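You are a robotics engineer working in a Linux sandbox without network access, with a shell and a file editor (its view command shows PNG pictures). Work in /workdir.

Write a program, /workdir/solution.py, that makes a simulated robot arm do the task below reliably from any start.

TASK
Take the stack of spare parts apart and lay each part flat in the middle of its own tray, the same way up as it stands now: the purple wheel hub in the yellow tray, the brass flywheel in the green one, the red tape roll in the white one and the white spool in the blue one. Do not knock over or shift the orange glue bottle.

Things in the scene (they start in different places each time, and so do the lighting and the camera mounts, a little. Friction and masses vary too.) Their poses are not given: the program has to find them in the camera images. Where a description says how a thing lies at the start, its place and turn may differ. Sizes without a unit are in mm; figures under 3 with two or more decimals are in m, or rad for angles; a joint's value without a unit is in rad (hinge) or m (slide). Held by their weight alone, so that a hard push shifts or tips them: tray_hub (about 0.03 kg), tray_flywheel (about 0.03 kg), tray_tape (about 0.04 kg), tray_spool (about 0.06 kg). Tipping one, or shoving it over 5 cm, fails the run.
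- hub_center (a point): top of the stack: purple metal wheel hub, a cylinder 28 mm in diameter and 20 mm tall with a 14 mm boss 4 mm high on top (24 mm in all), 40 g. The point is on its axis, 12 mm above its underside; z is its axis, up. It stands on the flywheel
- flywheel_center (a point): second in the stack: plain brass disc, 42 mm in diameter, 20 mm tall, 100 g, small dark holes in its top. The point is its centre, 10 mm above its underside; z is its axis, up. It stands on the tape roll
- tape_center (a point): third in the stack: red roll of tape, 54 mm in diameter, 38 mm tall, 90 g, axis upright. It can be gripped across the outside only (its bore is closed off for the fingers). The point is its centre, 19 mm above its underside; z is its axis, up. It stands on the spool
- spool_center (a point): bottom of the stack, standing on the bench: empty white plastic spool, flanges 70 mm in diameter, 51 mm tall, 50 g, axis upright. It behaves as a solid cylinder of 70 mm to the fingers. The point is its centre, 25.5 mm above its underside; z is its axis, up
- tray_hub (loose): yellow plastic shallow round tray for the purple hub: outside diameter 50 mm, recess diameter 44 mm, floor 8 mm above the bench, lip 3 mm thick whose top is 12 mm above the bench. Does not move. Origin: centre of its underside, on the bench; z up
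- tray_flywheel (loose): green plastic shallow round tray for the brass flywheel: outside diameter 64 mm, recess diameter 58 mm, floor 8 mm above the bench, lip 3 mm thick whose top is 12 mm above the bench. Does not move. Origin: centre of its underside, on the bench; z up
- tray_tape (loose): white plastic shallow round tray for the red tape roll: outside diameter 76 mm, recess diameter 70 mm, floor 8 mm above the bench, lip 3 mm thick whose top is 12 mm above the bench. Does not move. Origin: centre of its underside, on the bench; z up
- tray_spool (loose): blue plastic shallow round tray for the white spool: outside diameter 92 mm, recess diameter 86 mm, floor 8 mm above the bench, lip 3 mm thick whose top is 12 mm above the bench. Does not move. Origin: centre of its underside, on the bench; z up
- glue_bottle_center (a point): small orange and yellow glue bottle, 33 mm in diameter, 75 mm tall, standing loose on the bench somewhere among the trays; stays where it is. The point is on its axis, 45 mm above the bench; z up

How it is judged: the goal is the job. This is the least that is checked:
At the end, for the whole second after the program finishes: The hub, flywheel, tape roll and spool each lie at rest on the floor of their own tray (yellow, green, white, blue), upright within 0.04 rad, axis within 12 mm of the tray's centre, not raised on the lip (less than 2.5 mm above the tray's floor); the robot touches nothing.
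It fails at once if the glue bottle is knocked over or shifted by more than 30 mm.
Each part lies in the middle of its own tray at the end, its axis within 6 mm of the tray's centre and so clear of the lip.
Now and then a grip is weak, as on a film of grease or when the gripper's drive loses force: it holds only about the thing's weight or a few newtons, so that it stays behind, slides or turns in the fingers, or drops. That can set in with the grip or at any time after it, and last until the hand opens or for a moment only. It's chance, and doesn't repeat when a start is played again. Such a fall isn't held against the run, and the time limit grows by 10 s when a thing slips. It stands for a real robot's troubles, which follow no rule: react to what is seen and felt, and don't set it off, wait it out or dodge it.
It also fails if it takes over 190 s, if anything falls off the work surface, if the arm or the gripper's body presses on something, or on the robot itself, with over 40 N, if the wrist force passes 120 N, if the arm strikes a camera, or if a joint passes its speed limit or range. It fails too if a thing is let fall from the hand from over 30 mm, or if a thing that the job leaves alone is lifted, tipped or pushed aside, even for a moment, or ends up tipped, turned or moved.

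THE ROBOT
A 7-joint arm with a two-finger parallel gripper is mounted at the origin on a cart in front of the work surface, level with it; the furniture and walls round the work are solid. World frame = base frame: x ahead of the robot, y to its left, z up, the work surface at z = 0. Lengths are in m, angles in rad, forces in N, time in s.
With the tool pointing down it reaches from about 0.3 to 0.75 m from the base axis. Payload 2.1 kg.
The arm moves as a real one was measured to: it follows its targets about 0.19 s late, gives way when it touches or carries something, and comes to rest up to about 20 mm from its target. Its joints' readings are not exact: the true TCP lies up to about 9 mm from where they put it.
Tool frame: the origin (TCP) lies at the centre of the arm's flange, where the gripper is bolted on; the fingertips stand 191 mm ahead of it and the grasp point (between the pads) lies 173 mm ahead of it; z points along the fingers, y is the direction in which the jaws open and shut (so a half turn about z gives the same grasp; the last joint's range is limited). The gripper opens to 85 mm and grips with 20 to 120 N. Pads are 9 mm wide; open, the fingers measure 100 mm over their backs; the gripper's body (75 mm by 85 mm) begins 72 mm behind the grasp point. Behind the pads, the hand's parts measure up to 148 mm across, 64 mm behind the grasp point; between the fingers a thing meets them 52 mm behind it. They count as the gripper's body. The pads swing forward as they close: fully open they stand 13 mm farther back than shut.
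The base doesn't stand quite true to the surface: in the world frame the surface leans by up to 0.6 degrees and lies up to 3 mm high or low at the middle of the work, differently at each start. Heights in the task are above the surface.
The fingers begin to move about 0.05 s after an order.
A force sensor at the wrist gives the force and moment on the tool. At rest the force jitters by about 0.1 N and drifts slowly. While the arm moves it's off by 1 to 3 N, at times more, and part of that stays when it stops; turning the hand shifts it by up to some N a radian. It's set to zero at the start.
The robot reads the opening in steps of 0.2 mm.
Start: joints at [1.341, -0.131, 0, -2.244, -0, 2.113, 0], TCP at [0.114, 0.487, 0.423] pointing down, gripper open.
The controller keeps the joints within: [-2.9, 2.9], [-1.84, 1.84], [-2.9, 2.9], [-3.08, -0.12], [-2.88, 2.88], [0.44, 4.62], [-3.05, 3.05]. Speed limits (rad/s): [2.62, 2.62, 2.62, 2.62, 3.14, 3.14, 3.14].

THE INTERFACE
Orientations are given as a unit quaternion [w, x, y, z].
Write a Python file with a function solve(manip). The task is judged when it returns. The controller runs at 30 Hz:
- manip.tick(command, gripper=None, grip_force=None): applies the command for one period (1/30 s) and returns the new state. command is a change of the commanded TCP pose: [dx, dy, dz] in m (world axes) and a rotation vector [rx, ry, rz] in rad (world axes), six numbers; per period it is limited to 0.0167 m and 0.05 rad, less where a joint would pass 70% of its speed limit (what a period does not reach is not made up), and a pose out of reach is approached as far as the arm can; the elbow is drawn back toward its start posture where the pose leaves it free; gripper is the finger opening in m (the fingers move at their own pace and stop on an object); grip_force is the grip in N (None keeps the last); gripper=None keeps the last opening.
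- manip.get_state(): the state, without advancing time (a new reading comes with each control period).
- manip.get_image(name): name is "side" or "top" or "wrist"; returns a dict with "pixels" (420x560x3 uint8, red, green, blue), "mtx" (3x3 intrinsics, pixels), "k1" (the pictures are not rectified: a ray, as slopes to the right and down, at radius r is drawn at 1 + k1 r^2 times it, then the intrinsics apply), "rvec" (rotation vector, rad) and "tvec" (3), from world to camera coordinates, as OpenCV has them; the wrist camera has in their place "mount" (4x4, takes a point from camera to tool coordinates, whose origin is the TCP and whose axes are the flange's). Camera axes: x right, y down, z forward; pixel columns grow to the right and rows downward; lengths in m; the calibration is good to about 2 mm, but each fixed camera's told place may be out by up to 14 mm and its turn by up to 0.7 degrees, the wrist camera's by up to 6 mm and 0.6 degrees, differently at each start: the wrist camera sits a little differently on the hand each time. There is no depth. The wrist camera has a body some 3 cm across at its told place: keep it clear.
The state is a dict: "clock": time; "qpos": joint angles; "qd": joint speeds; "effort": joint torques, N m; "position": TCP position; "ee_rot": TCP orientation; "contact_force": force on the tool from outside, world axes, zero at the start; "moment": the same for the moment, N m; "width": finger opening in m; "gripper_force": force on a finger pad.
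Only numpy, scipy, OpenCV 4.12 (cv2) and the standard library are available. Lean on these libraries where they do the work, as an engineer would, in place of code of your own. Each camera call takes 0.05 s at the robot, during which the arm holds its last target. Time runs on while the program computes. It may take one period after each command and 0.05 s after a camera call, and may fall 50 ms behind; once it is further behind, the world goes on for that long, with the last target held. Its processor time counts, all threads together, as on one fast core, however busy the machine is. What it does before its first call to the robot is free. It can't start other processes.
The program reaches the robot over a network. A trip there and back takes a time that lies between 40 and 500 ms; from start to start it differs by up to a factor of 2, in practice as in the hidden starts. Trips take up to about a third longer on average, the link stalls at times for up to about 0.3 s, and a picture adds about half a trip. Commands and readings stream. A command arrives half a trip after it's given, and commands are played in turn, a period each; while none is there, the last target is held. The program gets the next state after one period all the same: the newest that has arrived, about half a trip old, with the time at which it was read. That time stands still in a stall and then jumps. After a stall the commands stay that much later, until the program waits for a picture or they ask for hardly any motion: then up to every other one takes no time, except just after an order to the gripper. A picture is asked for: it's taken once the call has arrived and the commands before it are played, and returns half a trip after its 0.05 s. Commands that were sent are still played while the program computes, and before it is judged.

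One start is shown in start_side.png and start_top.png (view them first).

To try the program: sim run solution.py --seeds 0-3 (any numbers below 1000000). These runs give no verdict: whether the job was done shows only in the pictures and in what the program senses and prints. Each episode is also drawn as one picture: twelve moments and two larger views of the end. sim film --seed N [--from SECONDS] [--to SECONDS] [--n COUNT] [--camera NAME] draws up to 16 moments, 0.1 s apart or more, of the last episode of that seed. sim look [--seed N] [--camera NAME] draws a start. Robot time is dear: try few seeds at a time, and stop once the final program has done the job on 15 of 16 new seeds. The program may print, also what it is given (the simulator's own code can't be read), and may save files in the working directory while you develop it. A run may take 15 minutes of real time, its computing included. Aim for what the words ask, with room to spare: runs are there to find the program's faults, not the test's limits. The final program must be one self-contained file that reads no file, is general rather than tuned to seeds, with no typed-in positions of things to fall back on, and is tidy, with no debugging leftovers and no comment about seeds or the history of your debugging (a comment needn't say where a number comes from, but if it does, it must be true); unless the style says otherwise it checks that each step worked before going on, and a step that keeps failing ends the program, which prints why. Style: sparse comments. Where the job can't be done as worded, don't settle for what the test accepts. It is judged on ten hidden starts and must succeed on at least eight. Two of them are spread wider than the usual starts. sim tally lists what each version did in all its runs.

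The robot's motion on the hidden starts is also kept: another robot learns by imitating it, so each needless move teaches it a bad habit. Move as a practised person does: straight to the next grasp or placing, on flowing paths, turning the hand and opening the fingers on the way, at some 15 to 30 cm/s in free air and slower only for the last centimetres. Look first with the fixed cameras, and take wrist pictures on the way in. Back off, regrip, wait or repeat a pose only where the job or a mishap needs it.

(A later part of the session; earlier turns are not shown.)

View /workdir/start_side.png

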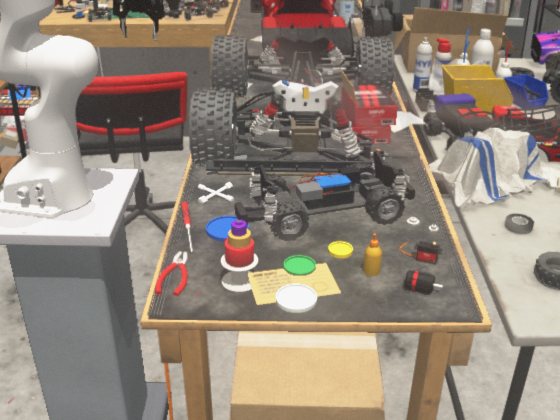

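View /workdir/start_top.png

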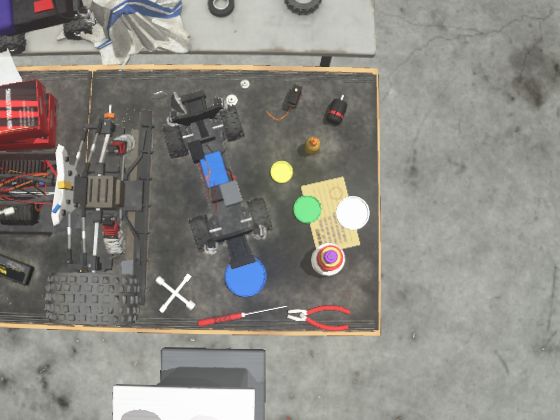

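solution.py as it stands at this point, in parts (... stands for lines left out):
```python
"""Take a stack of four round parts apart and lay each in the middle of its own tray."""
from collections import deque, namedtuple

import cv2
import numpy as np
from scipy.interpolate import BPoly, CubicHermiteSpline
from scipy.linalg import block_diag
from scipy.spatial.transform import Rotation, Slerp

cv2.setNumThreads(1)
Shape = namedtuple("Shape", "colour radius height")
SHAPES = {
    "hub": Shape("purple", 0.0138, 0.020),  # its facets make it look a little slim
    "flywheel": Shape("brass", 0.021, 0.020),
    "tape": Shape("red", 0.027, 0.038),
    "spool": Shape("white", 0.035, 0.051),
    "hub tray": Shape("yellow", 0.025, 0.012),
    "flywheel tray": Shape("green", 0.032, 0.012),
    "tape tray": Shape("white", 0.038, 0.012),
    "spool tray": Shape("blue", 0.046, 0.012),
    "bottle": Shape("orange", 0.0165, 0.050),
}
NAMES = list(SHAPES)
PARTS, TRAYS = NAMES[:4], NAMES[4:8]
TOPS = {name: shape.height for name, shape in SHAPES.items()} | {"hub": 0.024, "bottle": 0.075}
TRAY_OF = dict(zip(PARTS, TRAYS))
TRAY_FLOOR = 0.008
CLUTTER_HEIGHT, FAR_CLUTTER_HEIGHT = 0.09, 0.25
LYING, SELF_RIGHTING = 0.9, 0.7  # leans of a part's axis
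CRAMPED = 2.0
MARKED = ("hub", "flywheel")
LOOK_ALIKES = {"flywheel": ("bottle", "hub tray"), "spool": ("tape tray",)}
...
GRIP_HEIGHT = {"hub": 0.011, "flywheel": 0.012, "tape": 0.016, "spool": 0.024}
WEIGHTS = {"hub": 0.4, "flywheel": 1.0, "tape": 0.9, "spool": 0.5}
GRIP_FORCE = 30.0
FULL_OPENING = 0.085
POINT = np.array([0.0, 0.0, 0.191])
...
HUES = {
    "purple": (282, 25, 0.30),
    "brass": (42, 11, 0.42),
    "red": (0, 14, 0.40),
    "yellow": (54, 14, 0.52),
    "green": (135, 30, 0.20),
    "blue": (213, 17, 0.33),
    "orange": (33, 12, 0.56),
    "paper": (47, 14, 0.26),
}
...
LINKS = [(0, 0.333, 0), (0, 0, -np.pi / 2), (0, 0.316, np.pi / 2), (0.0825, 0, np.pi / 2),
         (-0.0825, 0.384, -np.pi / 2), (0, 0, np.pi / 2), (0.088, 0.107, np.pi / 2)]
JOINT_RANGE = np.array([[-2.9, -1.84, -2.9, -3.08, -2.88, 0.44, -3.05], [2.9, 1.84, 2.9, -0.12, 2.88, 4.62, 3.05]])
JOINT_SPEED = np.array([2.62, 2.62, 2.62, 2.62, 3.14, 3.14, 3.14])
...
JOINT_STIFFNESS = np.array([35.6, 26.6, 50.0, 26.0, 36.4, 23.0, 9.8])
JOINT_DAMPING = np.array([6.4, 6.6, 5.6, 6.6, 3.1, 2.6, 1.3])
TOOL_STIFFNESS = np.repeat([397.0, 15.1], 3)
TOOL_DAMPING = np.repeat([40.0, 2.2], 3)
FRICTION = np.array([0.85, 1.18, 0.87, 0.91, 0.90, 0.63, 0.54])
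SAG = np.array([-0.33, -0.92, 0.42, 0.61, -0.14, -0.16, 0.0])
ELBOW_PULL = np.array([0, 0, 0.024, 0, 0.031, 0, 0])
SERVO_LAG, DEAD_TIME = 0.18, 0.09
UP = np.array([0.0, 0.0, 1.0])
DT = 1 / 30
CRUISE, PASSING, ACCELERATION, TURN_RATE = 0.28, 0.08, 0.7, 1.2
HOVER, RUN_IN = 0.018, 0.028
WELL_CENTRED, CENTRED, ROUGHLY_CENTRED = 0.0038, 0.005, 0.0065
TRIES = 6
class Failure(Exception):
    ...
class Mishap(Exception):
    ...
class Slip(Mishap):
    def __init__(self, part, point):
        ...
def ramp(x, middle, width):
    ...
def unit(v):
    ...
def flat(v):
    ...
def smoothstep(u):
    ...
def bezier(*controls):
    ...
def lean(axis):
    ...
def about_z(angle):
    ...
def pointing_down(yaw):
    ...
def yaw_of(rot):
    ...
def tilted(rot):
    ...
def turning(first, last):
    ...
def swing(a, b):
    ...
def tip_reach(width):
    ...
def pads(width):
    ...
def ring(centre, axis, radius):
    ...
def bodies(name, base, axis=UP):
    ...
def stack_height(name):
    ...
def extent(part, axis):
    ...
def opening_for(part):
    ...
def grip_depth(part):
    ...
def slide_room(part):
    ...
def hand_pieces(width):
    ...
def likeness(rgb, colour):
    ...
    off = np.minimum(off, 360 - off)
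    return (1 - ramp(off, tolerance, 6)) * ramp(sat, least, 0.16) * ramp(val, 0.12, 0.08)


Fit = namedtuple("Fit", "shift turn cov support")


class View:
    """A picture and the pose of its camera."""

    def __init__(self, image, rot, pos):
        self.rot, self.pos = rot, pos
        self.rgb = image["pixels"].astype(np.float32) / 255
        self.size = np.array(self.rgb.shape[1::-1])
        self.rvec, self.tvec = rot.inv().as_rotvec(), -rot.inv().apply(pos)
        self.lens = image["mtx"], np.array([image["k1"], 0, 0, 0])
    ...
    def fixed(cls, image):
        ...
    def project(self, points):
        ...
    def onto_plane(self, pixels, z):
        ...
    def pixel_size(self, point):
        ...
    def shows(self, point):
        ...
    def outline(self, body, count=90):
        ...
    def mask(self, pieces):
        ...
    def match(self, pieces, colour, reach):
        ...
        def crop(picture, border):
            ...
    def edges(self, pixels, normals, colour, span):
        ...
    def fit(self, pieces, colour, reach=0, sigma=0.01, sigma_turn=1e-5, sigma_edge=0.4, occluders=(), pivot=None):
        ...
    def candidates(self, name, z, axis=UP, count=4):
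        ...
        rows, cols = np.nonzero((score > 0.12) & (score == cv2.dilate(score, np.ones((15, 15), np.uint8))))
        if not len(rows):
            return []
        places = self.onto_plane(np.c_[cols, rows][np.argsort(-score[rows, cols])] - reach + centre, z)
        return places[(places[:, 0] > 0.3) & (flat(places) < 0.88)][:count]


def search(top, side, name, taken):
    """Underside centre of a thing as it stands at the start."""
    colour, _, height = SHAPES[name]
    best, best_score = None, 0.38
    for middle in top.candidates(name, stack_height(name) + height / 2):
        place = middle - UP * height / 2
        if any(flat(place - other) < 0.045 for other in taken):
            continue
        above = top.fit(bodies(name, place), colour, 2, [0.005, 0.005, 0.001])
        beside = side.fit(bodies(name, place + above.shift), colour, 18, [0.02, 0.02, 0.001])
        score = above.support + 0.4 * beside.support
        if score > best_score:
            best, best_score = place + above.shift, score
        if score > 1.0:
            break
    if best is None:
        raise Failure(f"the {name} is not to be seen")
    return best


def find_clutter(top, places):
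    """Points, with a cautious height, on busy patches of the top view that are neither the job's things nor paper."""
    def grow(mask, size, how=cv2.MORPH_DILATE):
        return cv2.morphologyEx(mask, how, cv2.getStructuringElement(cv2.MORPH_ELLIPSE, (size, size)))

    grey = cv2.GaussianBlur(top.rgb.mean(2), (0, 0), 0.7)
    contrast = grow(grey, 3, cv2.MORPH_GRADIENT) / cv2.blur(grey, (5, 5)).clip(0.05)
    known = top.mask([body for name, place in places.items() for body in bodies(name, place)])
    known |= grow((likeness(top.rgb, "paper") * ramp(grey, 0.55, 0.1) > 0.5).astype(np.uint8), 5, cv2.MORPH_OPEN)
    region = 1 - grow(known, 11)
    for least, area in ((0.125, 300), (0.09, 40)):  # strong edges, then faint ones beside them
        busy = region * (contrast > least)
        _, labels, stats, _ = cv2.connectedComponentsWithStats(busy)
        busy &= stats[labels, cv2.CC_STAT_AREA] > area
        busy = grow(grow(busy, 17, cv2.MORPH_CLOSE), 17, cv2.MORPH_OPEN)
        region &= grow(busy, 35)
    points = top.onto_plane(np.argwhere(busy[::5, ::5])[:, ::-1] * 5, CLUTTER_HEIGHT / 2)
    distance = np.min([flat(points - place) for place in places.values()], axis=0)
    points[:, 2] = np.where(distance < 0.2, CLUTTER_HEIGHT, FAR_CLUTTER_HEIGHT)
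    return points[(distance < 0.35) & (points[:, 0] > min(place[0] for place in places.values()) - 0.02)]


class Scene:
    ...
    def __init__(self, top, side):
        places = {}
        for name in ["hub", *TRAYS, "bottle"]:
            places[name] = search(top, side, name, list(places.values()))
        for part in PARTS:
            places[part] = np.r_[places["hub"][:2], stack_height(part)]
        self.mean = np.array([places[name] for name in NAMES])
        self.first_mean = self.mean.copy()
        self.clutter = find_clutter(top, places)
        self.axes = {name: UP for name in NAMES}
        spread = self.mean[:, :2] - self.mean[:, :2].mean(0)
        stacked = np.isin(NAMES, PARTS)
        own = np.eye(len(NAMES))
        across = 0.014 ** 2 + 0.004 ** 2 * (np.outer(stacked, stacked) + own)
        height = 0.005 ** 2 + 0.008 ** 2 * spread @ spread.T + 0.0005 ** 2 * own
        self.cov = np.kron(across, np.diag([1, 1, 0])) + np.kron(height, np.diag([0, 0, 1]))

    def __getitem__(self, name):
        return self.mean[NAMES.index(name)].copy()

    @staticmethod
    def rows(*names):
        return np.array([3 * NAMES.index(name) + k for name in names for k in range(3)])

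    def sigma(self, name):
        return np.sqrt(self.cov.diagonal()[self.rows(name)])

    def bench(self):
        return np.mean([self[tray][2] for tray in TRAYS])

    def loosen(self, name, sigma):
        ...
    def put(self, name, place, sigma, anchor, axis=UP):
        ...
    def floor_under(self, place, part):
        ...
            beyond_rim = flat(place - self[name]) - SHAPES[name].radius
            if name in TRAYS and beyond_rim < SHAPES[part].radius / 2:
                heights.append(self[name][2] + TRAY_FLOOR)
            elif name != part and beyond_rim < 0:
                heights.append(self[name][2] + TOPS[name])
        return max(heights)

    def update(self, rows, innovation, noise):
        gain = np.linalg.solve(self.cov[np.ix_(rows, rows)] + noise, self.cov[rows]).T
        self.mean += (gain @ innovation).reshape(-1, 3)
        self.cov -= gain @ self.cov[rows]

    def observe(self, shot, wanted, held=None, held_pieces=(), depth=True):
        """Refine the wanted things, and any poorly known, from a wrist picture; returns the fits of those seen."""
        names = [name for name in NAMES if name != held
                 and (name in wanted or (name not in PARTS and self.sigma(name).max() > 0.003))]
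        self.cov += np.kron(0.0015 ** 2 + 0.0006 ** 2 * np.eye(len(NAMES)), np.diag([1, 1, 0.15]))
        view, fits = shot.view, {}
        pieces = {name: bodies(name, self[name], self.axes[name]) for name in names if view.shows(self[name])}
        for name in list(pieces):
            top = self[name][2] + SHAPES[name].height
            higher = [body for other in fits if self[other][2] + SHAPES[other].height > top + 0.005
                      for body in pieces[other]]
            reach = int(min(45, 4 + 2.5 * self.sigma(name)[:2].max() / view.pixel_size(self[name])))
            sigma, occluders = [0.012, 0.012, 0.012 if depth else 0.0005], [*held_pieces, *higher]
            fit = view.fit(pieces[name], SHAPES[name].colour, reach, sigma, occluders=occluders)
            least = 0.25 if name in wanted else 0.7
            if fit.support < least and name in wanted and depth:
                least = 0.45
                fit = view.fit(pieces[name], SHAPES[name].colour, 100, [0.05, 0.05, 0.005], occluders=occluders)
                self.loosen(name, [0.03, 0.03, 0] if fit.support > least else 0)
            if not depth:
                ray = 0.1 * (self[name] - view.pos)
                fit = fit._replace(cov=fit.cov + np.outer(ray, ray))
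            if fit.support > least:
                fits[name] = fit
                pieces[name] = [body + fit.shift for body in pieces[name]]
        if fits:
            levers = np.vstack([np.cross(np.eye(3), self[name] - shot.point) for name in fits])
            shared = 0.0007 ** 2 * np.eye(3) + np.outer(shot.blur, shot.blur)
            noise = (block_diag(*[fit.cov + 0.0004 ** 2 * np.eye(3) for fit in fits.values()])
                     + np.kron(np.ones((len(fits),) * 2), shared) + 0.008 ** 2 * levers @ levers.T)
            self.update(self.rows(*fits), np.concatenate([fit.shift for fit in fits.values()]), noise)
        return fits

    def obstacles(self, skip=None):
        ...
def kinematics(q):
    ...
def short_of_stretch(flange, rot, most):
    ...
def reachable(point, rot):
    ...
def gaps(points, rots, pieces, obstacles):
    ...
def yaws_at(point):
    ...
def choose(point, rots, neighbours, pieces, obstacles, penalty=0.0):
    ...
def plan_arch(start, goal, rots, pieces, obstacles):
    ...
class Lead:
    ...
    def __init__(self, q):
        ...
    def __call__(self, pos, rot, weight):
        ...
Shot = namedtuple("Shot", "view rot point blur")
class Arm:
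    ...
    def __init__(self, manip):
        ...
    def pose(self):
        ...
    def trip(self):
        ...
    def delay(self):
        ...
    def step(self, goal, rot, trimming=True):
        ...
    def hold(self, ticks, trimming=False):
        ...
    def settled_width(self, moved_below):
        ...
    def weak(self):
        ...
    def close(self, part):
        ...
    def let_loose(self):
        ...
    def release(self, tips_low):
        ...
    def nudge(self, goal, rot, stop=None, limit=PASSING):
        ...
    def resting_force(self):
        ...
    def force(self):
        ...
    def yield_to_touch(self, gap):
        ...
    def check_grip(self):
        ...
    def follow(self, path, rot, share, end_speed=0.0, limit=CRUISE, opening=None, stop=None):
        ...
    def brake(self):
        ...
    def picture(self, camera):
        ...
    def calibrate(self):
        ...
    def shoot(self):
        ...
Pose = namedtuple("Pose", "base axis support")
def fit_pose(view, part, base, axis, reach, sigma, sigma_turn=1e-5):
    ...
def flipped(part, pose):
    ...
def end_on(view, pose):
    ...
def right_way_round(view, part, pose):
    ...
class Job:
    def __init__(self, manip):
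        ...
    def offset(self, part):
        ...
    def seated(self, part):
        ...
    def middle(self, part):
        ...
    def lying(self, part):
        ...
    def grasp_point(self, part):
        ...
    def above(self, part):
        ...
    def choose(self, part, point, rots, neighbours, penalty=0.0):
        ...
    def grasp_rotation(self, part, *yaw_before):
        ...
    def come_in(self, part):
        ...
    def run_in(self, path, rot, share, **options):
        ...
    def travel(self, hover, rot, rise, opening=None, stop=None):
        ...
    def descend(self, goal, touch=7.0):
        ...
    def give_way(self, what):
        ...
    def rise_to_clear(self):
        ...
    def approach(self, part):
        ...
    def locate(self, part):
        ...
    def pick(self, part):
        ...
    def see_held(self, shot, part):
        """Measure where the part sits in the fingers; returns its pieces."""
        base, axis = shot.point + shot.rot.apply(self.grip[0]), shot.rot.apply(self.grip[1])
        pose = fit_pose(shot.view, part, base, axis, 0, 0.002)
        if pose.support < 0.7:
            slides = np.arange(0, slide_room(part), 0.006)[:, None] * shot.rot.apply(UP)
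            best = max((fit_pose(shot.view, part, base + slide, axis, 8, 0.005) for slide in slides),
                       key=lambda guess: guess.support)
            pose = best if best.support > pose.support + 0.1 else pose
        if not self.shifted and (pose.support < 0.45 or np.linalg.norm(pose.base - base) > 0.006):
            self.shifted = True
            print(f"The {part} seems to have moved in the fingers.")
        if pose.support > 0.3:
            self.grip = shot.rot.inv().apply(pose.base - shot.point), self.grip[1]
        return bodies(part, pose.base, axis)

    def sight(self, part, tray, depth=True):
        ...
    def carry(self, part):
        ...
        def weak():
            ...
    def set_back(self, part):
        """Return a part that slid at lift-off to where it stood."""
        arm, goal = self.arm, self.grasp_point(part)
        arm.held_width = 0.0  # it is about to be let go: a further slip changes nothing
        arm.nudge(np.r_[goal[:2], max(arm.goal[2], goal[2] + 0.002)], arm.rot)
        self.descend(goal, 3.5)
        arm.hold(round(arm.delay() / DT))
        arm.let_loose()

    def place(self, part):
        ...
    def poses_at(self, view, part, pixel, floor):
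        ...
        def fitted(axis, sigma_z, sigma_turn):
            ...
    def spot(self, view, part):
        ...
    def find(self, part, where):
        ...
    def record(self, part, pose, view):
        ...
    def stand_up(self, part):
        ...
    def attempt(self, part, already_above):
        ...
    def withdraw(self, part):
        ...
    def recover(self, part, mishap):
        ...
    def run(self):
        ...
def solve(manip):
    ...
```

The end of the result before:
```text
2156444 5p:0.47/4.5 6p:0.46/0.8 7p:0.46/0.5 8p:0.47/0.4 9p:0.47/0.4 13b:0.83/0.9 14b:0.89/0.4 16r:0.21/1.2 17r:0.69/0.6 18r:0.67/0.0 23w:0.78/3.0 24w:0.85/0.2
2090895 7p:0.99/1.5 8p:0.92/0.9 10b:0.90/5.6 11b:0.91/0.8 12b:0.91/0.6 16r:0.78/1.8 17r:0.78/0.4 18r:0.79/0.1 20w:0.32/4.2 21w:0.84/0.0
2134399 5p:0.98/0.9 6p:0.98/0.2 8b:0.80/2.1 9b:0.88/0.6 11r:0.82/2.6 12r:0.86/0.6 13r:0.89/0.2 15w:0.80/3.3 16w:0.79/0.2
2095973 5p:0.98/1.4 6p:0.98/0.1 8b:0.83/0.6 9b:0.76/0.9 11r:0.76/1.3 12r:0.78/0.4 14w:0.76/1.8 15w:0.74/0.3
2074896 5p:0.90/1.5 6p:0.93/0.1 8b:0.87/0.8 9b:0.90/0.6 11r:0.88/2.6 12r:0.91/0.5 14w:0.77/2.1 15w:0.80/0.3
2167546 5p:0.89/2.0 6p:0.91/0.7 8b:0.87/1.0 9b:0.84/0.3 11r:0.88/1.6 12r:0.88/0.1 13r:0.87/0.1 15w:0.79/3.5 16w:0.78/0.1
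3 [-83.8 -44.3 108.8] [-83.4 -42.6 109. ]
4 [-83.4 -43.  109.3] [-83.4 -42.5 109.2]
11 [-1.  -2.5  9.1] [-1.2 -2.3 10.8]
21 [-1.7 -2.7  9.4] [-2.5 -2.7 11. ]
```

```bash
cd /workdir && python3 - <<'E'
s=open('solution.py').read()
def rep(a,b):
    global s
    assert s.count(a)==1,(s.count(a),a)
    s=s.replace(a,b)
rep('''from collections import deque, namedtuple
''','''from collections import deque, namedtuple
from contextlib import suppress
''')
rep('''        arm.held_width = 0.0  # it is about to be let go: a further slip changes nothing
        arm.nudge(np.r_[goal[:2], max(arm.goal[2], goal[2] + 0.002)], arm.rot)
        self.descend(goal, 3.5)
        arm.hold(round(arm.delay() / DT))
''','''        with suppress(Slip):
            arm.nudge(np.r_[goal[:2], max(arm.goal[2], goal[2] + 0.002)], arm.rot)
            self.descend(goal, 3.5)
            arm.hold(round(arm.delay() / DT))
''')
rep('''        if pose.support < 0.7:
            slides''','''        if not self.shifted and (pose.support < 0.55 or np.linalg.norm(pose.base - base) > 0.006):
            self.shifted = True
            print(f"The {part} seems to have moved in the fingers.")
        if pose.support < 0.7:
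            slides''')
rep('''        if not self.shifted and (pose.support < 0.45 or np.linalg.norm(pose.base - base) > 0.006):
            self.shifted = True
            print(f"The {part} seems to have moved in the fingers.")
''','')
open('solution.py','w').write(s)
E
awk 'length>120{print FILENAME": "FNR}' solution.py; sed -n 852,1240p solution.py
```

```text

class Job:
    def __init__(self, manip):
        self.arm = Arm(manip)
        self.arm.calibrate()
        self.scene = Scene(View.fixed(self.arm.picture("top")), View.fixed(self.arm.picture("side")))
        self.grip = None  # underside centre and axis of the held part, from the steered point in tool axes
        self.shifted = False  # whether it has moved in the fingers since
        self.blocked = []  # points and yaws at which the hand met something
        self.heading = None  # direction of the latest carry

    def offset(self, part):
        return self.scene[part] - self.scene[TRAY_OF[part]]

    def seated(self, part):
        offset = self.offset(part)
        return flat(offset) < CENTRED and offset[2] < TRAY_FLOOR + 0.008 and lean(self.scene.axes[part]) < 0.1

    def middle(self, part):
        return self.scene[part] + self.scene.axes[part] * SHAPES[part].height / 2

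    def lying(self, part):
        return lean(self.scene.axes[part]) > LYING

    def grasp_point(self, part):
        if self.lying(part):
            return self.middle(part) + UP * (tip_reach(2 * SHAPES[part].radius) - POINT[2] - 0.005)
        return self.scene[part] + self.scene.axes[part] * grip_depth(part)

    def above(self, part):
        half = extent(part, self.scene.axes[part]) + TOPS[part] - SHAPES[part].height
        return self.middle(part) + UP * (half + HOVER)

    def choose(self, part, point, rots, neighbours, penalty=0.0):
        for place, yaw in self.blocked:
            penalty = penalty + 8 * (flat(place - point) < 0.03) * np.exp(-(np.sin(yaw_of(rots) - yaw) / 0.45) ** 2)
        return choose(point, rots, neighbours, hand_pieces(opening_for(part)), self.scene.obstacles(part), penalty)

    def grasp_rotation(self, part, *yaw_before):
        """Rotation with the jaws across the part: along its axis if it stands or leans, from above if it lies."""
        axis, seat = self.scene.axes[part], self.scene[TRAY_OF[part]] + UP * (TRAY_FLOOR + grip_depth(part))
        after, _ = self.choose(part, seat, pointing_down(yaws_at(seat)), yaw_before)
        point = self.grasp_point(part)
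        level = pointing_down(yaws_at(point))
        rots = level if self.lying(part) else swing(UP, axis) * level
        askew = 40 * (level.apply([0, 1, 0]) @ axis) ** 2
        rot, risk = self.choose(part, point, rots, [*yaw_before, yaw_of(after)], askew)
        return rot if risk < np.inf else pointing_down(yaw_of(rot))

    def come_in(self, part):
        """Swing over the bench at the start's height, survey it in passing and curve down to the stack."""
        arm = self.arm
        start, rot = arm.goal, self.grasp_rotation(part)
        over = np.r_[self.scene[part][:2], start[2] + 0.01]
        bend = (start + over) / 2 + UP * 0.04
        bend[:2] *= max(1, 0.45 / flat(bend))
        survey = over - 0.06 * unit(over - bend)
        arm.follow(bezier(start, bend, survey), rot, bezier(0, 0, 1, 1), 0.15, opening=opening_for(part))
        self.scene.observe(arm.shoot(), PARTS[:3])
        entry = self.above(part) + UP * RUN_IN
        corner = np.r_[entry[:2], arm.goal[2] - 0.01]
        self.run_in(bezier(arm.goal, corner, (corner + entry) / 2, entry), rot, bezier(0, 1))

    def run_in(self, path, rot, share, **options):
        """Follow a path and carry on straight down, so that the next picture is a steady one."""
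        straight = np.linspace(path[-1], path[-1] - UP * RUN_IN, 11)[1:]
        limit = np.r_[np.full(len(path), CRUISE), np.linspace(0.15, PASSING, 10)]
        return self.arm.follow(np.vstack([path, straight]), rot, np.r_[share, np.ones(10)], PASSING, limit, **options)

    def travel(self, hover, rot, rise, opening=None, stop=None):
        """Lift straight by rise, then arch over to hover. The hand is tilted only on the spot."""
        arm = self.arm
        if tilted(arm.rot):
            arm.nudge(arm.goal + UP * (rise + 0.02), pointing_down(yaw_of(arm.rot)))
            rise = 0.002
        if tilted(rot):
            self.travel(hover + UP * 0.02, pointing_down(yaw_of(rot)), rise, opening)
            arm.nudge(hover, rot)
            arm.hold(6, trimming=True)
            return False
        start = arm.goal + UP * rise
        pieces = hand_pieces(opening or arm.held_width)
        if arm.held:
            pieces = np.vstack([pieces, np.r_[self.grip[0], SHAPES[arm.held].radius]])
        path, share = plan_arch(start, hover + UP * RUN_IN, (arm.rot, rot), pieces, self.scene.obstacles(arm.held))
        lift = np.linspace(arm.goal, start, 8, endpoint=False)
        return self.run_in(np.vstack([lift, path]), rot, np.r_[np.zeros(8), share], opening=opening, stop=stop)

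    def descend(self, goal, touch=7.0):
        """Line up early on the way down, and slow for the last centimetres; returns True if stopped by a touch."""
        arm, u = self.arm, np.linspace(0, 1, 40)
        share = smoothstep(u / 0.6)
        path = arm.goal + np.c_[share, share, u] * (goal - arm.goal)
        limit = np.interp(path[:, 2] - goal[2], [0.003, 0.025], [0.035, 0.10])
        rest = arm.resting_force()
        if not arm.follow(path, arm.rot, share, 0.02, limit,
                          stop=lambda: arm.force() - rest > (touch if arm.pose()[1][2] < goal[2] + 0.025 else 7)):
            return False
        arm.yield_to_touch(-0.002)
        return True

    def give_way(self, what):
        self.blocked.append((self.arm.goal, yaw_of(self.arm.rot)))
        self.arm.yield_to_touch(0.005)
        raise Mishap(f"the hand met something on the way to the {what}")

    def rise_to_clear(self):
        """How far the fingers must rise to be clear of any part between them."""
        point = self.arm.goal
        return max([0.005] + [self.above(part)[2] - HOVER - point[2] for part in PARTS
                              if flat(self.middle(part) - point) < 0.03])

    def approach(self, part):
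        rot = self.grasp_rotation(part, yaw_of(self.arm.rot))
        self.travel(self.above(part), rot, self.rise_to_clear(), opening_for(part))

    def locate(self, part):
        """Take a fresh look at the part below the hand, and at what it stands on."""
        scene = self.scene
        below = [name for name in NAMES if name != "spool" and flat(scene[name] - scene[part]) < 0.02]
        if part not in scene.observe(self.arm.shoot(), [part, *below]):
            raise Mishap(f"the {part} is not where it was")

    def pick(self, part):
        """From above the part, go down and grip it."""
        arm, scene = self.arm, self.scene
        goal = self.grasp_point(part)
        if self.descend(goal):
            self.give_way(part)
        arm.hold(4)
        for _ in range(30):
            if (np.abs(arm.rot.inv().apply(arm.pose()[1] - goal)) < [0.0025, 0.0045, 0.008]).all():
                break
            arm.hold(1, trimming=True)
        if np.linalg.norm(arm.pose()[1] - goal) > 0.01:
            self.give_way(part)
        arm.close(part)
        rot, point = arm.pose()
        base, axis = rot.inv().apply([scene[part] - point, scene.axes[part]]) * [1, 0, 1]  # the jaws centre it
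        self.grip, self.shifted = (base, unit(axis)), False
        for other in PARTS[PARTS.index(part) + 1:]:
            scene.loosen(other, [0.002, 0.002, 0])

    def see_held(self, shot, part):
        """Measure where the part sits in the fingers; returns its pieces."""
        base, axis = shot.point + shot.rot.apply(self.grip[0]), shot.rot.apply(self.grip[1])
        pose = fit_pose(shot.view, part, base, axis, 0, 0.002)
        if not self.shifted and (pose.support < 0.55 or np.linalg.norm(pose.base - base) > 0.006):
            self.shifted = True
            print(f"The {part} seems to have moved in the fingers.")
        if pose.support < 0.7:
            slides = np.arange(0, slide_room(part), 0.006)[:, None] * shot.rot.apply(UP)
            best = max((fit_pose(shot.view, part, base + slide, axis, 8, 0.005) for slide in slides),
                       key=lambda guess: guess.support)
            pose = best if best.support > pose.support + 0.1 else pose
        if pose.support > 0.3:
            self.grip = shot.rot.inv().apply(pose.base - shot.point), self.grip[1]
        return bodies(part, pose.base, axis)

    def sight(self, part, tray, depth=True):
        """From one picture, where the steered point must go to bring the held part to the middle of a tray's floor."""
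        arm = self.arm
        shot = arm.shoot()
        arm.check_grip()
        self.scene.observe(shot, [tray], part, self.see_held(shot, part), depth)
        rim_below_base = SHAPES[part].radius * flat(arm.rot.apply(self.grip[1]))
        return self.scene[tray] + UP * (TRAY_FLOOR + rim_below_base) - arm.rot.apply(self.grip[0])

    def carry(self, part):
        """Take the held part to just above its tray. If the grip weakens at lift-off, set it back and regrip."""
        arm = self.arm
        start, start_rot, floor = arm.goal, arm.rot, self.scene[TRAY_OF[part]] + UP * TRAY_FLOOR
        rot, _ = self.choose(part, floor + UP * self.grip[0][2], pointing_down(yaws_at(floor)), [yaw_of(arm.rot)])
        self.heading = floor - start
        at_rest = np.linalg.norm(start - self.grasp_point(part)) < 0.015

        def weak():
            return at_rest and flat(arm.goal - start) < 0.008 and arm.weak()

        hover = floor - rot.apply(self.grip[0]) + UP * (HOVER + 0.006)
        if self.travel(hover, rot, slide_room(part), stop=weak):
            arm.nudge(start, start_rot)
            arm.hold(round(arm.delay() / DT))
            arm.check_grip()
            arm.let_loose()
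            arm.close(part)
            raise Mishap(f"the grip on the {part} went weak and was taken afresh")

    def set_back(self, part):
        """Return a part that slid at lift-off to where it stood."""
        arm, goal = self.arm, self.grasp_point(part)
        with suppress(Slip):
            arm.nudge(np.r_[goal[:2], max(arm.goal[2], goal[2] + 0.002)], arm.rot)
            self.descend(goal, 3.5)
            arm.hold(round(arm.delay() / DT))
        arm.let_loose()

    def place(self, part):
        """Set the held part down in its tray, and let go once it is seen to be centred and felt to stand."""
        arm, scene, tray = self.arm, self.scene, TRAY_OF[part]
        goal = self.sight(part, tray)
        rest = arm.resting_force()
        touched = self.descend(goal - UP * 0.003, 3.5)
        for _ in range(4):
            arm.hold(4)
            goal = self.sight(part, tray, depth=False)
            point = arm.pose()[1]
            if touched and point[2] > goal[2] + 0.01 + self.shifted * slide_room(part):
                self.give_way(tray)
            elif flat(point - goal) > (ROUGHLY_CENTRED if self.shifted else WELL_CENTRED):
                aim = np.r_[(arm.goal + goal - point)[:2], goal[2] - 0.003]
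                arm.nudge(np.r_[arm.goal[:2], max(point[2], goal[2]) + 0.007], arm.rot)
                touched = self.descend(aim, 3.5)
            elif touched or arm.force() > rest + 1.5 or point[2] < goal[2] + 0.002:
                break
            else:
                touched = self.descend(np.r_[arm.goal[:2], min(arm.goal[2], goal[2]) - 0.003], 3.5)
        else:
            raise Mishap(f"the {part} won't settle in the middle of its tray")
        rot, point = arm.pose()
        base = point + rot.apply(self.grip[0])
        scene.put(part, base, [0.001, 0.001, 0.0005], tray)
        arm.goal = np.r_[arm.goal[:2], point[2]]
        arm.release(tips_low=point[2] - tip_reach(arm.held_width) + POINT[2] < base[2] + 0.006)
        if self.shifted or flat(self.grip[1]) > 0.08:
            self.find(part, base)
        print(f"The {part} stands {flat(self.offset(part)) * 1000:.1f} mm from the middle of its tray.")

    def poses_at(self, view, part, pixel, floor):
        """Fits of a part at a pixel: standing, lying, and leaning if there is something to lean on."""
        def fitted(axis, sigma_z, sigma_turn):
            middle = view.onto_plane(pixel, floor + extent(part, axis))[0]
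            return fit_pose(view, part, middle - axis * SHAPES[part].height / 2, axis, 10, [0.01, 0.01, sigma_z],
                            sigma_turn)

        poses = [fitted(UP, 0.002, 1e-5)]
        if poses[0].support > 0.85:
            return poses
        levels = ring(0 * UP, UP, 1.0)[::4]
        poses += [fitted(level, 0.002, [1e-5, 1e-5, 0.3]) for level in levels]
        others = self.scene.obstacles(part)[:len(NAMES) - 1]
        if (flat(others[:, :2] - poses[0].base[:2]) - others[:, 3]).min() < SHAPES[part].radius:
            leaning = [fitted(unit(UP + 0.4 * level), 0.006, 0.2) for level in levels[::2]]
            poses += [pose._replace(support=pose.support - 0.08) for pose in leaning if lean(pose.axis) < LYING]
        return poses

    def spot(self, view, part):
        """The best pose for a stray part in a picture, standing, leaning or lying; None if it isn't seen."""
        scene, height = self.scene, SHAPES[part].height
        alike = [scene[name] for name in LOOK_ALIKES.get(part, ())]
        floors = {scene.bench()} | {scene[other][2] + TOPS[other] for other in PARTS[PARTS.index(part) + 1:][:1]}
        poses = []
        for floor in floors:
            for middle in view.candidates(part, floor + height / 2, count=2):
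                if any(flat(middle - other) < 0.02 for other in alike) or flat(middle - scene.first_mean).min() > 0.2:
                    continue
                poses += self.poses_at(view, part, view.project(middle[None]), scene.floor_under(middle, part))
        best = max(poses, key=lambda pose: pose.support, default=None)
        return best if best and best.support > 0.55 else None

    def find(self, part, where):
        """Open the hand, rise, and look for a part that went astray."""
        arm, scene = self.arm, self.scene
        arm.opening = opening_for(part)
        arm.hold(5)
        struck = [name for name in NAMES if flat(scene[name] - where) < 0.12]
        for name in struck:
            scene.loosen(name, [0.006, 0.006, 0])
        low, high = scene.first_mean.min(0) - 0.1, scene.first_mean.max(0) + 0.1
        yaw = yaw_of(arm.rot)
        for _ in range(4):
            over = np.clip(where, low, high)
            tallest = max([0.08] + [self.above(name)[2] - HOVER for name in PARTS if flat(scene[name] - over) < 0.09])
            self.travel(np.r_[over[:2], tallest + 0.035], pointing_down(yaw), self.rise_to_clear(), opening_for(part))
            shot = arm.shoot()
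            scene.observe(shot, [name for name in struck if name != "spool"], part)
            pose = self.spot(shot.view, part)
            if not pose:
                for camera in ("top", "side"):
                    pose = pose or self.spot(View.fixed(arm.picture(camera)), part)
                where = pose.base if pose else (where + scene.first_mean.mean(0)) / 2
            elif part == "flywheel" and not end_on(shot.view, pose):
                # Only its end faces tell which is the top: stand back along its axis.
                yaw = np.arctan(pose.axis[1] / pose.axis[0])
                where = pose.base - about_z(yaw).apply([0.07, 0, 0])
            else:
                return self.record(part, pose, shot.view)
        raise Failure(f"the {part} can't be made out")

    def record(self, part, pose, view):
        """Decide which end of a found part is its top, and enter it in the scene."""
        if part in MARKED:
            pose = right_way_round(view, part, pose) if end_on(view, pose) else pose
        elif lean(pose.axis) > LYING:
            known = self.scene.axes[part] if self.lying(part) else self.heading
            pose = pose if pose.axis @ known > 0 else flipped(part, pose)
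            print(f"The {part}'s ends look alike; taking it to have toppled forward.")
        if lean(pose.axis) > np.pi - LYING:
            raise Failure(f"the {part} has landed upside down")
        axis = UP if lean(pose.axis) < 0.07 else pose.axis
        self.scene.put(part, pose.base, [0.003, 0.003, 0.002], TRAY_OF[part], axis)

    def stand_up(self, part):
        """Set a part that was picked up lying on its rim in an empty tray, leaning so that it settles upright."""
        arm, scene = self.arm, self.scene
        axis = self.grip[1]
        tilt = swing(axis, unit(axis * [1, 1, 0]) * np.sin(SELF_RIGHTING) - UP * np.cos(SELF_RIGHTING))
        height = TRAY_FLOOR + SHAPES[part].radius * np.sin(SELF_RIGHTING)
        options = []
        for tray in TRAYS[PARTS.index(part):]:
            point = scene[tray] + UP * (height + 0.005)
            rot, risk = self.choose(part, point, pointing_down(yaws_at(point)) * tilt, [yaw_of(arm.rot)])
            options.append((risk + 0.3 * len(options), tray, rot))
        risk, tray, rot = min(options)
        if risk > CRAMPED:
            raise Failure(f"there is no room to stand the {part} up")
        self.travel(scene[tray] + UP * (height + HOVER) - rot.apply(self.grip[0]), rot, 0.015)
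        self.descend(self.sight(part, tray) - UP * 0.003, 3.5)
        arm.hold(round(arm.delay() / DT))
        scene.put(part, scene[tray] + UP * TRAY_FLOOR, [0.005, 0.005, 0.001], tray)
        arm.release(tips_low=False)
        self.find(part, scene[part])

    def attempt(self, part, already_above):
        if not self.arm.held:
            if not already_above:
                self.approach(part)
            self.locate(part)
            if self.seated(part):
                return
            self.pick(part)
        if lean(-self.grip[1]) > LYING:
            self.stand_up(part)
        else:
            self.carry(part)
            self.place(part)

    def withdraw(self, part):
        """Rise clear of the last part and see whether it has stayed put."""
        arm = self.arm
        arm.nudge(arm.goal + UP * (self.rise_to_clear() + 0.03), arm.rot, limit=CRUISE)
        arm.hold(6)
        self.scene.loosen(part, [0.002, 0.002, 0])
        if part not in self.scene.observe(arm.shoot(), [part, TRAY_OF[part]], depth=False):
            raise Mishap(f"the {part} is not where it was set down")
        print(f"Let go, the {part} is {flat(self.offset(part)) * 1000:.1f} mm from the middle.")

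    def recover(self, part, mishap):
        """Set back a part that slid at lift-off, and look for one that is not in the hand."""
        where = self.scene[part]
        if isinstance(mishap, Slip):
            self.shifted = True
            if flat(mishap.point - where) > 0.02:
                where = np.r_[mishap.point[:2], self.scene.bench()]
            elif self.arm.held:
                self.set_back(part)
        if not self.arm.held:
            self.find(part, where)

    def run(self):
        self.come_in(PARTS[0])
        tries = dict.fromkeys(PARTS, 0)
        while waiting := [part for part in PARTS if not self.seated(part)]:
            part = self.arm.held or waiting[0]
            if tries[part] == TRIES:
                raise Failure(f"the {part} is still not in its tray after {TRIES} tries")
            tries[part] += 1
            try:
                self.attempt(part, already_above=sum(tries.values()) == 1)
                if all(map(self.seated, PARTS)):
                    self.withdraw(part)
            except Mishap as mishap:
                print(f"At {self.arm.state['clock']:.1f} s {mishap}.")
                self.recover(part, mishap)


def solve(manip):
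    try:
        Job(manip).run()
        print("All four parts are in their trays.")
    except Failure as reason:
        print(f"Stopped: {reason}.")
```

```bash
cd /workdir && sed -i 's|"""Set a part that was picked up lying on its rim in an empty tray, leaning so that it settles upright."""|"""Lower a part held on its side into an empty tray, tilted far enough up to settle on its underside."""|; s|# whether it has moved in the fingers since$|# whether it has moved since it was gripped|' solution.py && md5sum solution.py && sim run solution.py --seeds 200-205 | grep -v printed:
```

```text
b602184102d714c796aa3ac1c8c4b036  solution.py
seed 200: ran (28.3 s, 0.2 s of it while the program computed)
  peaks (forces smoothed over 0.04 s; joint_speed as a share of its limit): {'wrist_N': 11.01, 'joint_speed': 0.41}
    The hub stands 1.9 mm from the middle of its tray.
    The flywheel stands 1.7 mm from the middle of its tray.
    The tape stands 1.0 mm from the middle of its tray.
    The spool stands 2.4 mm from the middle of its tray.
    Let go, the spool is 2.9 mm from the middle.
    All four parts are in their trays.
seed 201: ran (28.74 s, 0.32 s of it while the program computed)
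  peaks (forces smoothed over 0.04 s; joint_speed as a share of its limit): {'wrist_N': 11.38, 'joint_speed': 0.37}
    The hub stands 2.1 mm from the middle of its tray.
    The flywheel stands 0.2 mm from the middle of its tray.
    The tape stands 1.1 mm from the middle of its tray.
    The spool stands 0.6 mm from the middle of its tray.
    Let go, the spool is 1.3 mm from the middle.
    All four parts are in their trays.
seed 202: ran (29.73 s, 0.24 s of it while the program computed)
  peaks (forces smoothed over 0.04 s; joint_speed as a share of its limit): {'wrist_N': 9.7, 'joint_speed': 0.4}
    The hub stands 1.8 mm from the middle of its tray.
    The flywheel stands 1.2 mm from the middle of its tray.
    The tape stands 1.5 mm from the middle of its tray.
    The spool stands 0.6 mm from the middle of its tray.
    Let go, the spool is 0.5 mm from the middle.
    All four parts are in their trays.
seed 203: ran (19.38 s, 0.96 s of it while the program computed)
  peaks (forces smoothed over 0.04 s; joint_speed as a share of its limit): {'wrist_N': 3.84, 'joint_speed': 0.4}
    The hub seems to have moved in the fingers.
    Stopped: the hub can't be made out.
seed 204: ran (29.16 s, 0.12 s of it while the program computed)
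  peaks (forces smoothed over 0.04 s; joint_speed as a share of its limit): {'wrist_N': 10.86, 'joint_speed': 0.44}
    The hub stands 1.1 mm from the middle of its tray.
    The flywheel stands 0.8 mm from the middle of its tray.
    The tape stands 2.9 mm from the middle of its tray.
    The spool stands 1.5 mm from the middle of its tray.
    Let go, the spool is 1.9 mm from the middle.
    All four parts are in their trays.
seed 205: ran (28.32 s, 0.19 s of it while the program computed)
  peaks (forces smoothed over 0.04 s; joint_speed as a share of its limit): {'wrist_N': 10.25, 'joint_speed': 0.4}
    The hub stands 0.5 mm from the middle of its tray.
    The flywheel stands 0.9 mm from the middle of its tray.
    The tape stands 1.2 mm from the middle of its tray.
    The spool stands 1.6 mm from the middle of its tray.
    Let go, the spool is 1.6 mm from the middle.
    All four parts are in their trays.
seed 200 drawn, picture: /workdir/pics/film_66_200.png
seed 201 drawn, picture: /workdir/pics/film_66_201.png
seed 202 drawn, picture: /workdir/pics/film_66_202.png
seed 203 drawn, picture: /workdir/pics/film_66_203.png
seed 204 drawn, picture: /workdir/pics/film_66_204.png
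seed 205 drawn, picture: /workdir/pics/film_66_205.png
6 run
```

```bash
cd /workdir; sim film --seed 203 --from 5 --to 14 --n 16 --camera wrist
```

View /workdir/pics/film_66_203.png

```text
picture: /workdir/pics/part_2_203.png
```

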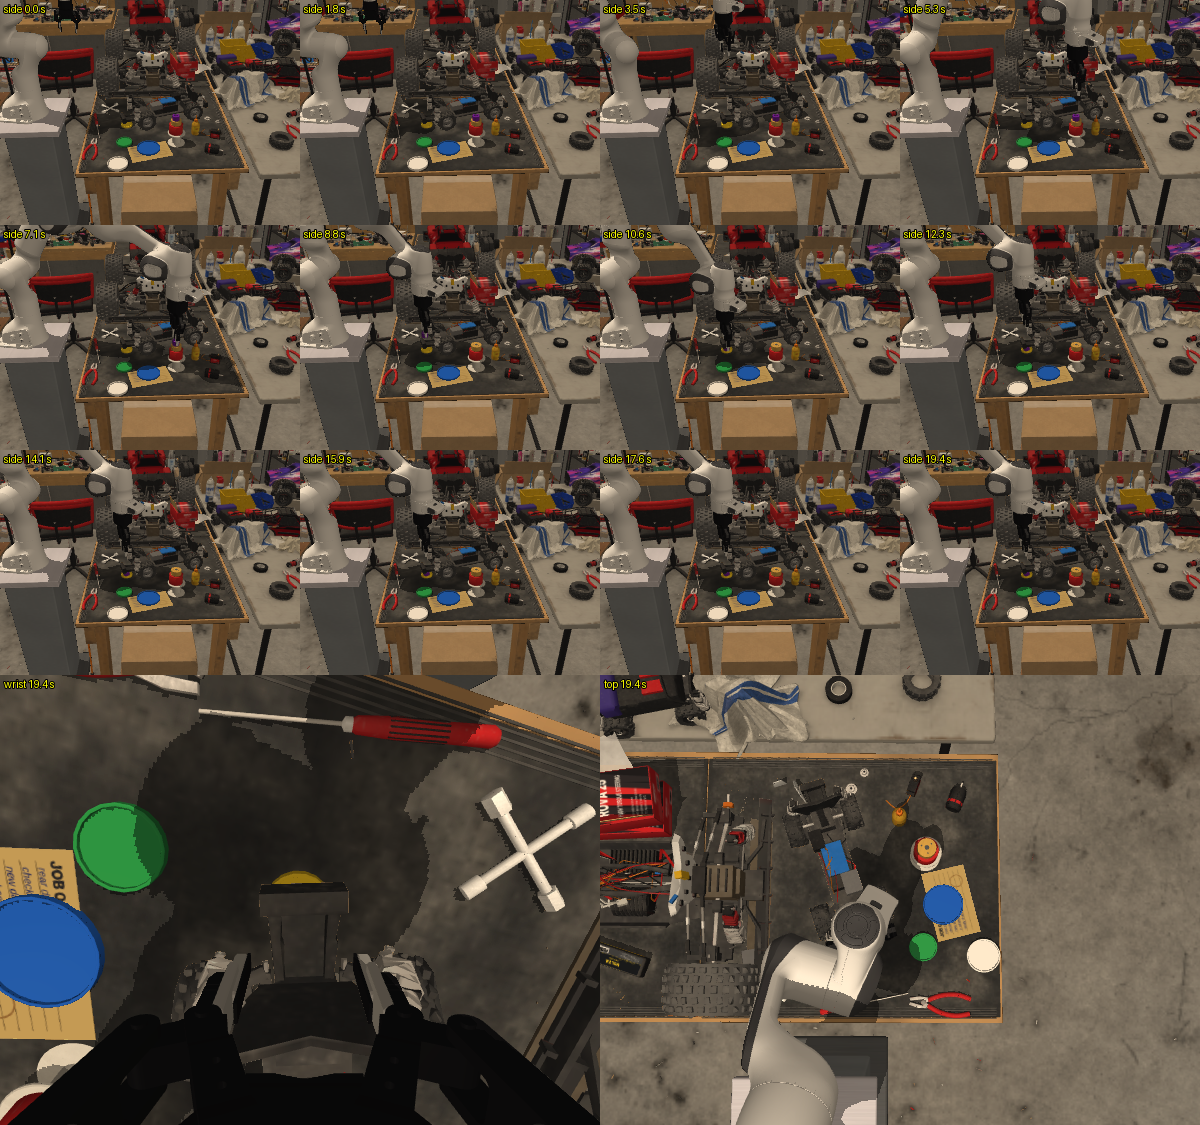

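View /workdir/pics/part_2_203.png

```bash
cd /workdir; sim look --seed 203 --camera top; sim look --seed 203 --camera side
```

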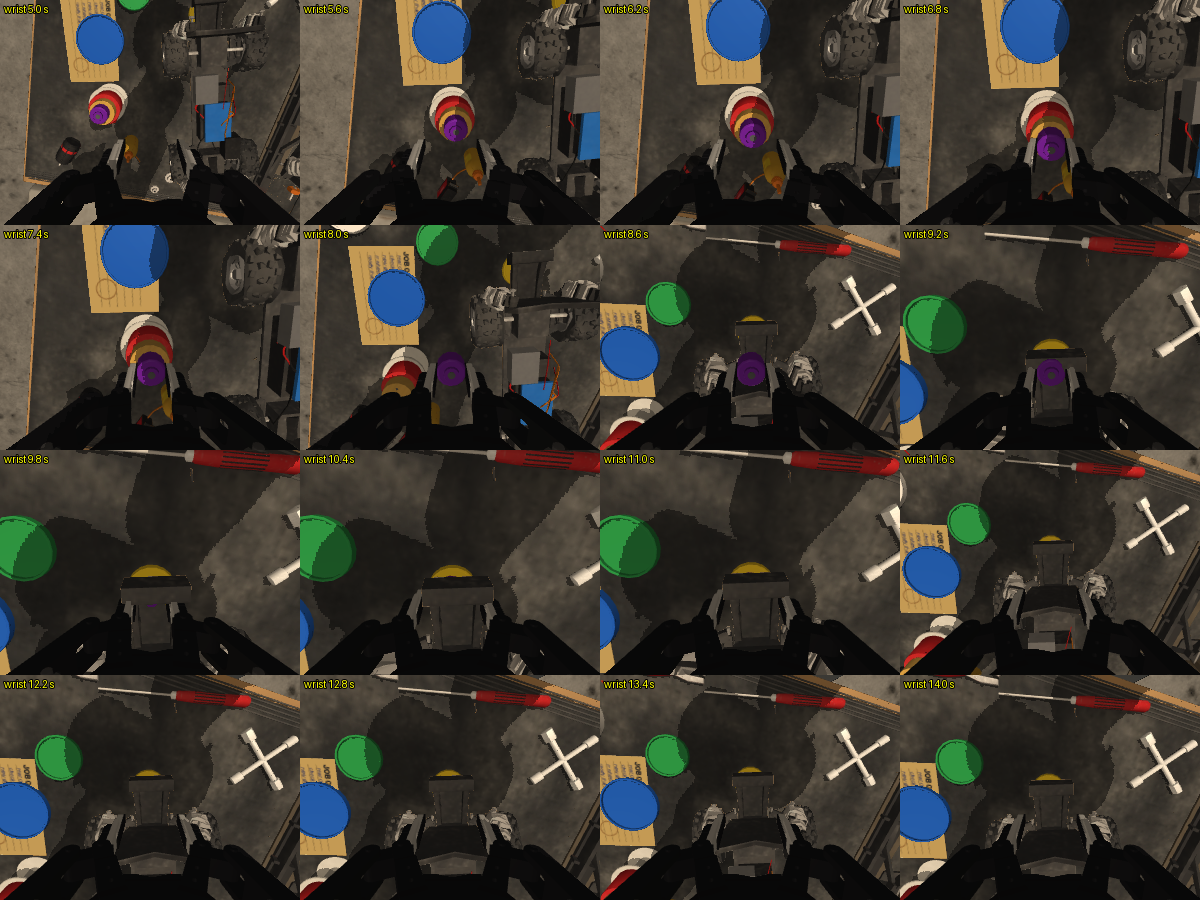

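```text
picture: /workdir/pics/look_55.png
picture: /workdir/pics/look_56.png
```

View /workdir/pics/look_55.png

View /workdir/pics/look_56.png

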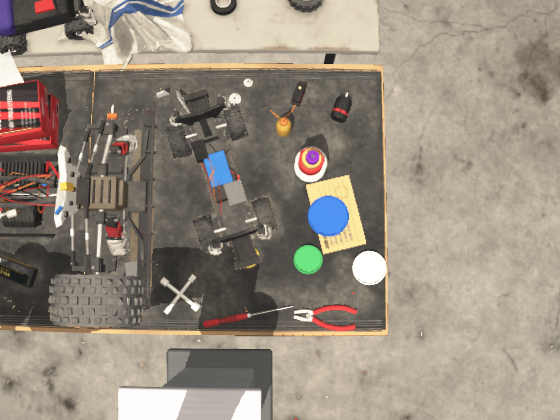

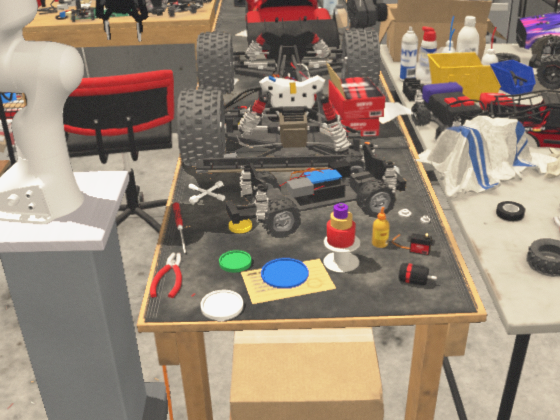

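```bash
cd /workdir && cp solution.py dev/v4.py && python3 - <<'E'
s=open('solution.py').read()
def rep(a,b):
    global s
    assert s.count(a)==1,(s.count(a),a)
    s=s.replace(a,b)
def cut(a,b,new):
    global s
    i=s.index(a);j=s.index(b,i);s=s[:i]+new+s[j:]
cut('def search(','def find_clutter(','''def search(top, side, name, taken):
    """Underside centre of a thing as it stands at the start, and how much of its outline the top view shows."""
    colour, _, height = SHAPES[name]
    best, best_score = None, 0.38
    for view, other, trust in ((top, side, 1.0), (side, top, 0.7)):
        for middle in view.candidates(name, stack_height(name) + height / 2):
            place = middle - UP * height / 2
            if any(flat(place - known) < 0.045 for known in taken):
                continue
            first = view.fit(bodies(name, place), colour, 2, [0.005, 0.005, 0.001])
            second = other.fit(bodies(name, place + first.shift), colour, 18, [0.02, 0.02, 0.001])
            score = trust * first.support + 0.4 * second.support
            if score > best_score:
                best, best_score = (place + first.shift, (first if view is top else second).support), score
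            if score > 1.0:
                break
        if best_score > 0.7:
            break
    if best is None:
        raise Failure(f"the {name} is not to be seen")
    return best


''')
rep('''        places = {}
        for name in ["hub", *TRAYS, "bottle"]:
            places[name] = search(top, side, name, list(places.values()))
''','''        places, shown = {}, {}
        for name in ["hub", *TRAYS, "bottle"]:
            places[name], shown[name] = search(top, side, name, list(places.values()))
''')
rep('''np.kron(height, np.diag([0, 0, 1]))

''','''np.kron(height, np.diag([0, 0, 1]))
        self.covered = {tray for tray in TRAYS if shown[tray] < 0.5}
        if self.covered:
            self.tie_in(side)

    def tie_in(self, side):
        """Fix the trays that are covered from above relative to their neighbours, as the side view shows them."""
        fits = {}
        for name in ["hub", "tape", *TRAYS, "bottle"]:
            self.loosen(name, [0.015, 0.015, 0] if name in self.covered else 0)
            fit = side.fit(bodies(name, self[name]), SHAPES[name].colour, 18, [0.02, 0.02, 0.001])
            if fit.support > 0.5:
                fits[name] = without_depth(fit, self[name] - side.pos)
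        self.update(fits, 0.0008, side.pos, 0.008 ** 2 * np.eye(3))

''')
cut('    def update(self, rows','    def observe(','''    def update(self, fits, own, pivot, shared):
        """Take in the fits from one picture, whose camera may be shifted and turned a little about the pivot."""
        if not fits:
            return
        rows = self.rows(*fits)
        levers = np.vstack([np.cross(np.eye(3), self[name] - pivot) for name in fits])
        noise = (block_diag(*[fit.cov + own ** 2 * np.eye(3) for fit in fits.values()])
                 + np.kron(np.ones((len(fits),) * 2), shared) + 0.008 ** 2 * levers @ levers.T)
        gain = np.linalg.solve(self.cov[np.ix_(rows, rows)] + noise, self.cov[rows]).T
        self.mean += (gain @ np.concatenate([fit.shift for fit in fits.values()])).reshape(-1, 3)
        self.cov -= gain @ self.cov[rows]

''')
rep('''        names = [name for name in NAMES if name != held
                 and (name in wanted or (name not in PARTS and self.sigma(name).max() > 0.003))]
''','''        doubtful = 0.0 if self.covered.intersection(wanted) else 0.003
        names = [name for name in NAMES if name != held
                 and (name in wanted or (name not in PARTS and self.sigma(name).max() > doubtful))]
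''')
cut('''            if not depth:
                ray =''','''        return fits
''','''            if fit.support > least:
                fits[name] = fit if depth else without_depth(fit, self[name] - view.pos)
                pieces[name] = [body + fit.shift for body in pieces[name]]
        self.update(fits, 0.0004, shot.point, 0.0007 ** 2 * np.eye(3) + np.outer(shot.blur, shot.blur))
''')
rep('''

class View:''','''

def without_depth(fit, ray):
    return fit._replace(cov=fit.cov + 0.01 * np.outer(ray, ray))


class View:''')
cut('    def see_held(','    def sight(','''    def see_held(self, shot, part, in_the_open):
        """Measure where the part sits in the fingers; returns its pieces. Near the bench, clutter may hide it."""
        base, axis = shot.point + shot.rot.apply(self.grip[0]), shot.rot.apply(self.grip[1])
        pose, play = fit_pose(shot.view, part, base, axis, 0, 0.002), 0.006
        if pose.support < 0.7 and in_the_open:
            slides = np.arange(0, slide_room(part), 0.006)[:, None] * shot.rot.apply(UP)
            best = max((fit_pose(shot.view, part, base + slide, axis, 8, 0.005) for slide in slides),
                       key=lambda guess: guess.support)
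            pose, play = best if best.support > pose.support + 0.2 else pose, 0.004
        if pose.support < (0.4 if in_the_open else 0.55):
            return bodies(part, base, axis)
        if np.linalg.norm(pose.base - base) > play:
            self.shifted = True
            print(f"The {part} seems to have moved in the fingers.")
        self.grip = shot.rot.inv().apply(pose.base - shot.point), self.grip[1]
        return bodies(part, pose.base, axis)

''')
rep('def sight(self, part, tray, depth=True):','def sight(self, part, tray, hovering=True):')
rep('self.see_held(shot, part), depth)','self.see_held(shot, part, hovering), depth=hovering)')
rep('self.sight(part, tray, depth=False)','self.sight(part, tray, hovering=False)')
open('solution.py','w').write(s)
E
cat > dev/t_cov.py <<'E'
import pickle,sys,numpy as np,glob
sys.path.insert(0,'.')
import solution as S
from solution import *
np.set_printoptions(precision=1,suppress=True,linewidth=170)
of=View.fit;osr=S.search;rng=np.random.default_rng(0);E=[]
for fn in sorted(glob.glob('data/r_*')):
    L=pickle.load(open(fn,'rb'));top,side=(View.fixed(L['pics'][i][1]) for i in (1,2))
    S.search=osr;View.fit=of;sc=Scene(top,side);cov0=sc.covered
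    obs=L['obs'][:3]
    if 'hub tray' not in obs[2][3] or L['pics'][obs[2][0]][3]['gripper_force']<10: continue
    def sr(t,s,n,taken):
        p,k=osr(t,s,n,taken);return (p+[*rng.normal(0,.006,2),0],.1) if n=='hub tray' else (p,k)
    S.search=sr;sc=Scene(top,side)
    View.fit=lambda s,p,c,*a,**k:(lambda f:f._replace(support=0.) if c=='yellow' else f)(of(s,p,c,*a,**k))
    for i,(j,b,a,f,pt,blur) in enumerate(obs):
        _,rv,tv,*_=[x for x in L['fits'] if x[0]==j][0];r=Rotation.from_rotvec(rv).inv();v=View(L['pics'][j][1],r,-r.apply(tv))
        fits=sc.observe(Shot(v,None,pt,blur),PARTS[:3] if i<2 else ['hub tray'],'hub' if i==2 else None)
    e=(sc['hub tray']-a[4])*1e3;E.append(e);print(fn,cov0,e,sc.sigma('hub tray')*1e3,list(fits))
E=np.array(E);print(E.mean(0),E.std(0),np.sort(flat(E)))
E
python3 dev/t_cov.py
```

```text
data/r_1895992.pkl set() [-3.9 -0.3  0.4] [2.  2.8 1.7] ['tape tray']
data/r_1944171.pkl set() [ 2.  -0.5 -1. ] [2.4 3.5 2.1] ['spool tray']
data/r_2074896.pkl set() [0.  0.  2.6] [1.9 2.4 1.8] ['flywheel tray', 'spool tray']
data/r_2086774.pkl set() [-2.7 -2.9  0.8] [1.9 2.6 1.9] ['flywheel tray', 'spool tray']
data/r_2095973.pkl set() [ 0.7 -3.  -0.4] [2.1 2.8 1.9] ['flywheel tray']
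data/r_2115596.pkl set() [-1.  -1.2  0.4] [2.  2.7 1.8] ['bottle']
data/r_2125750.pkl set() [-1.4 -0.7  0.1] [2.3 3.5 2.2] ['flywheel tray']
data/r_2131403.pkl set() [ 1.7 -3.6 -0.2] [2.3 3.7 2.3] ['flywheel tray']
data/r_2134399.pkl set() [ 0.9  3.7 -0.1] [2.2 2.7 2. ] ['flywheel tray']
data/r_2149063.pkl set() [-0.6  3.4 -0.3] [2.1 2.8 2. ] ['tape tray']
data/r_2156107.pkl set() [-7.  -0.3 -2.1] [3.  4.5 2.7] []
data/r_2156444.pkl set() [-1.2  4.1  0.9] [2.4 2.9 1.8] []
data/r_2167546.pkl set() [-2.   2.5 -0. ] [1.9 2.6 2.3] ['flywheel tray', 'bottle']
data/r_2179538.pkl set() [-3.1 -5.  -0.5] [15.8 15.8  2.1] []
data/r_2182877.pkl set() [-6.3  1.3  1.4] [15.8 15.8  2. ] []
[-1.6 -0.2  0.1] [2.6 2.7 1. ] [0.  1.5 1.6 2.1 3.1 3.1 3.5 3.8 3.9 4.  4.  4.2 5.9 6.4 7. ]
```

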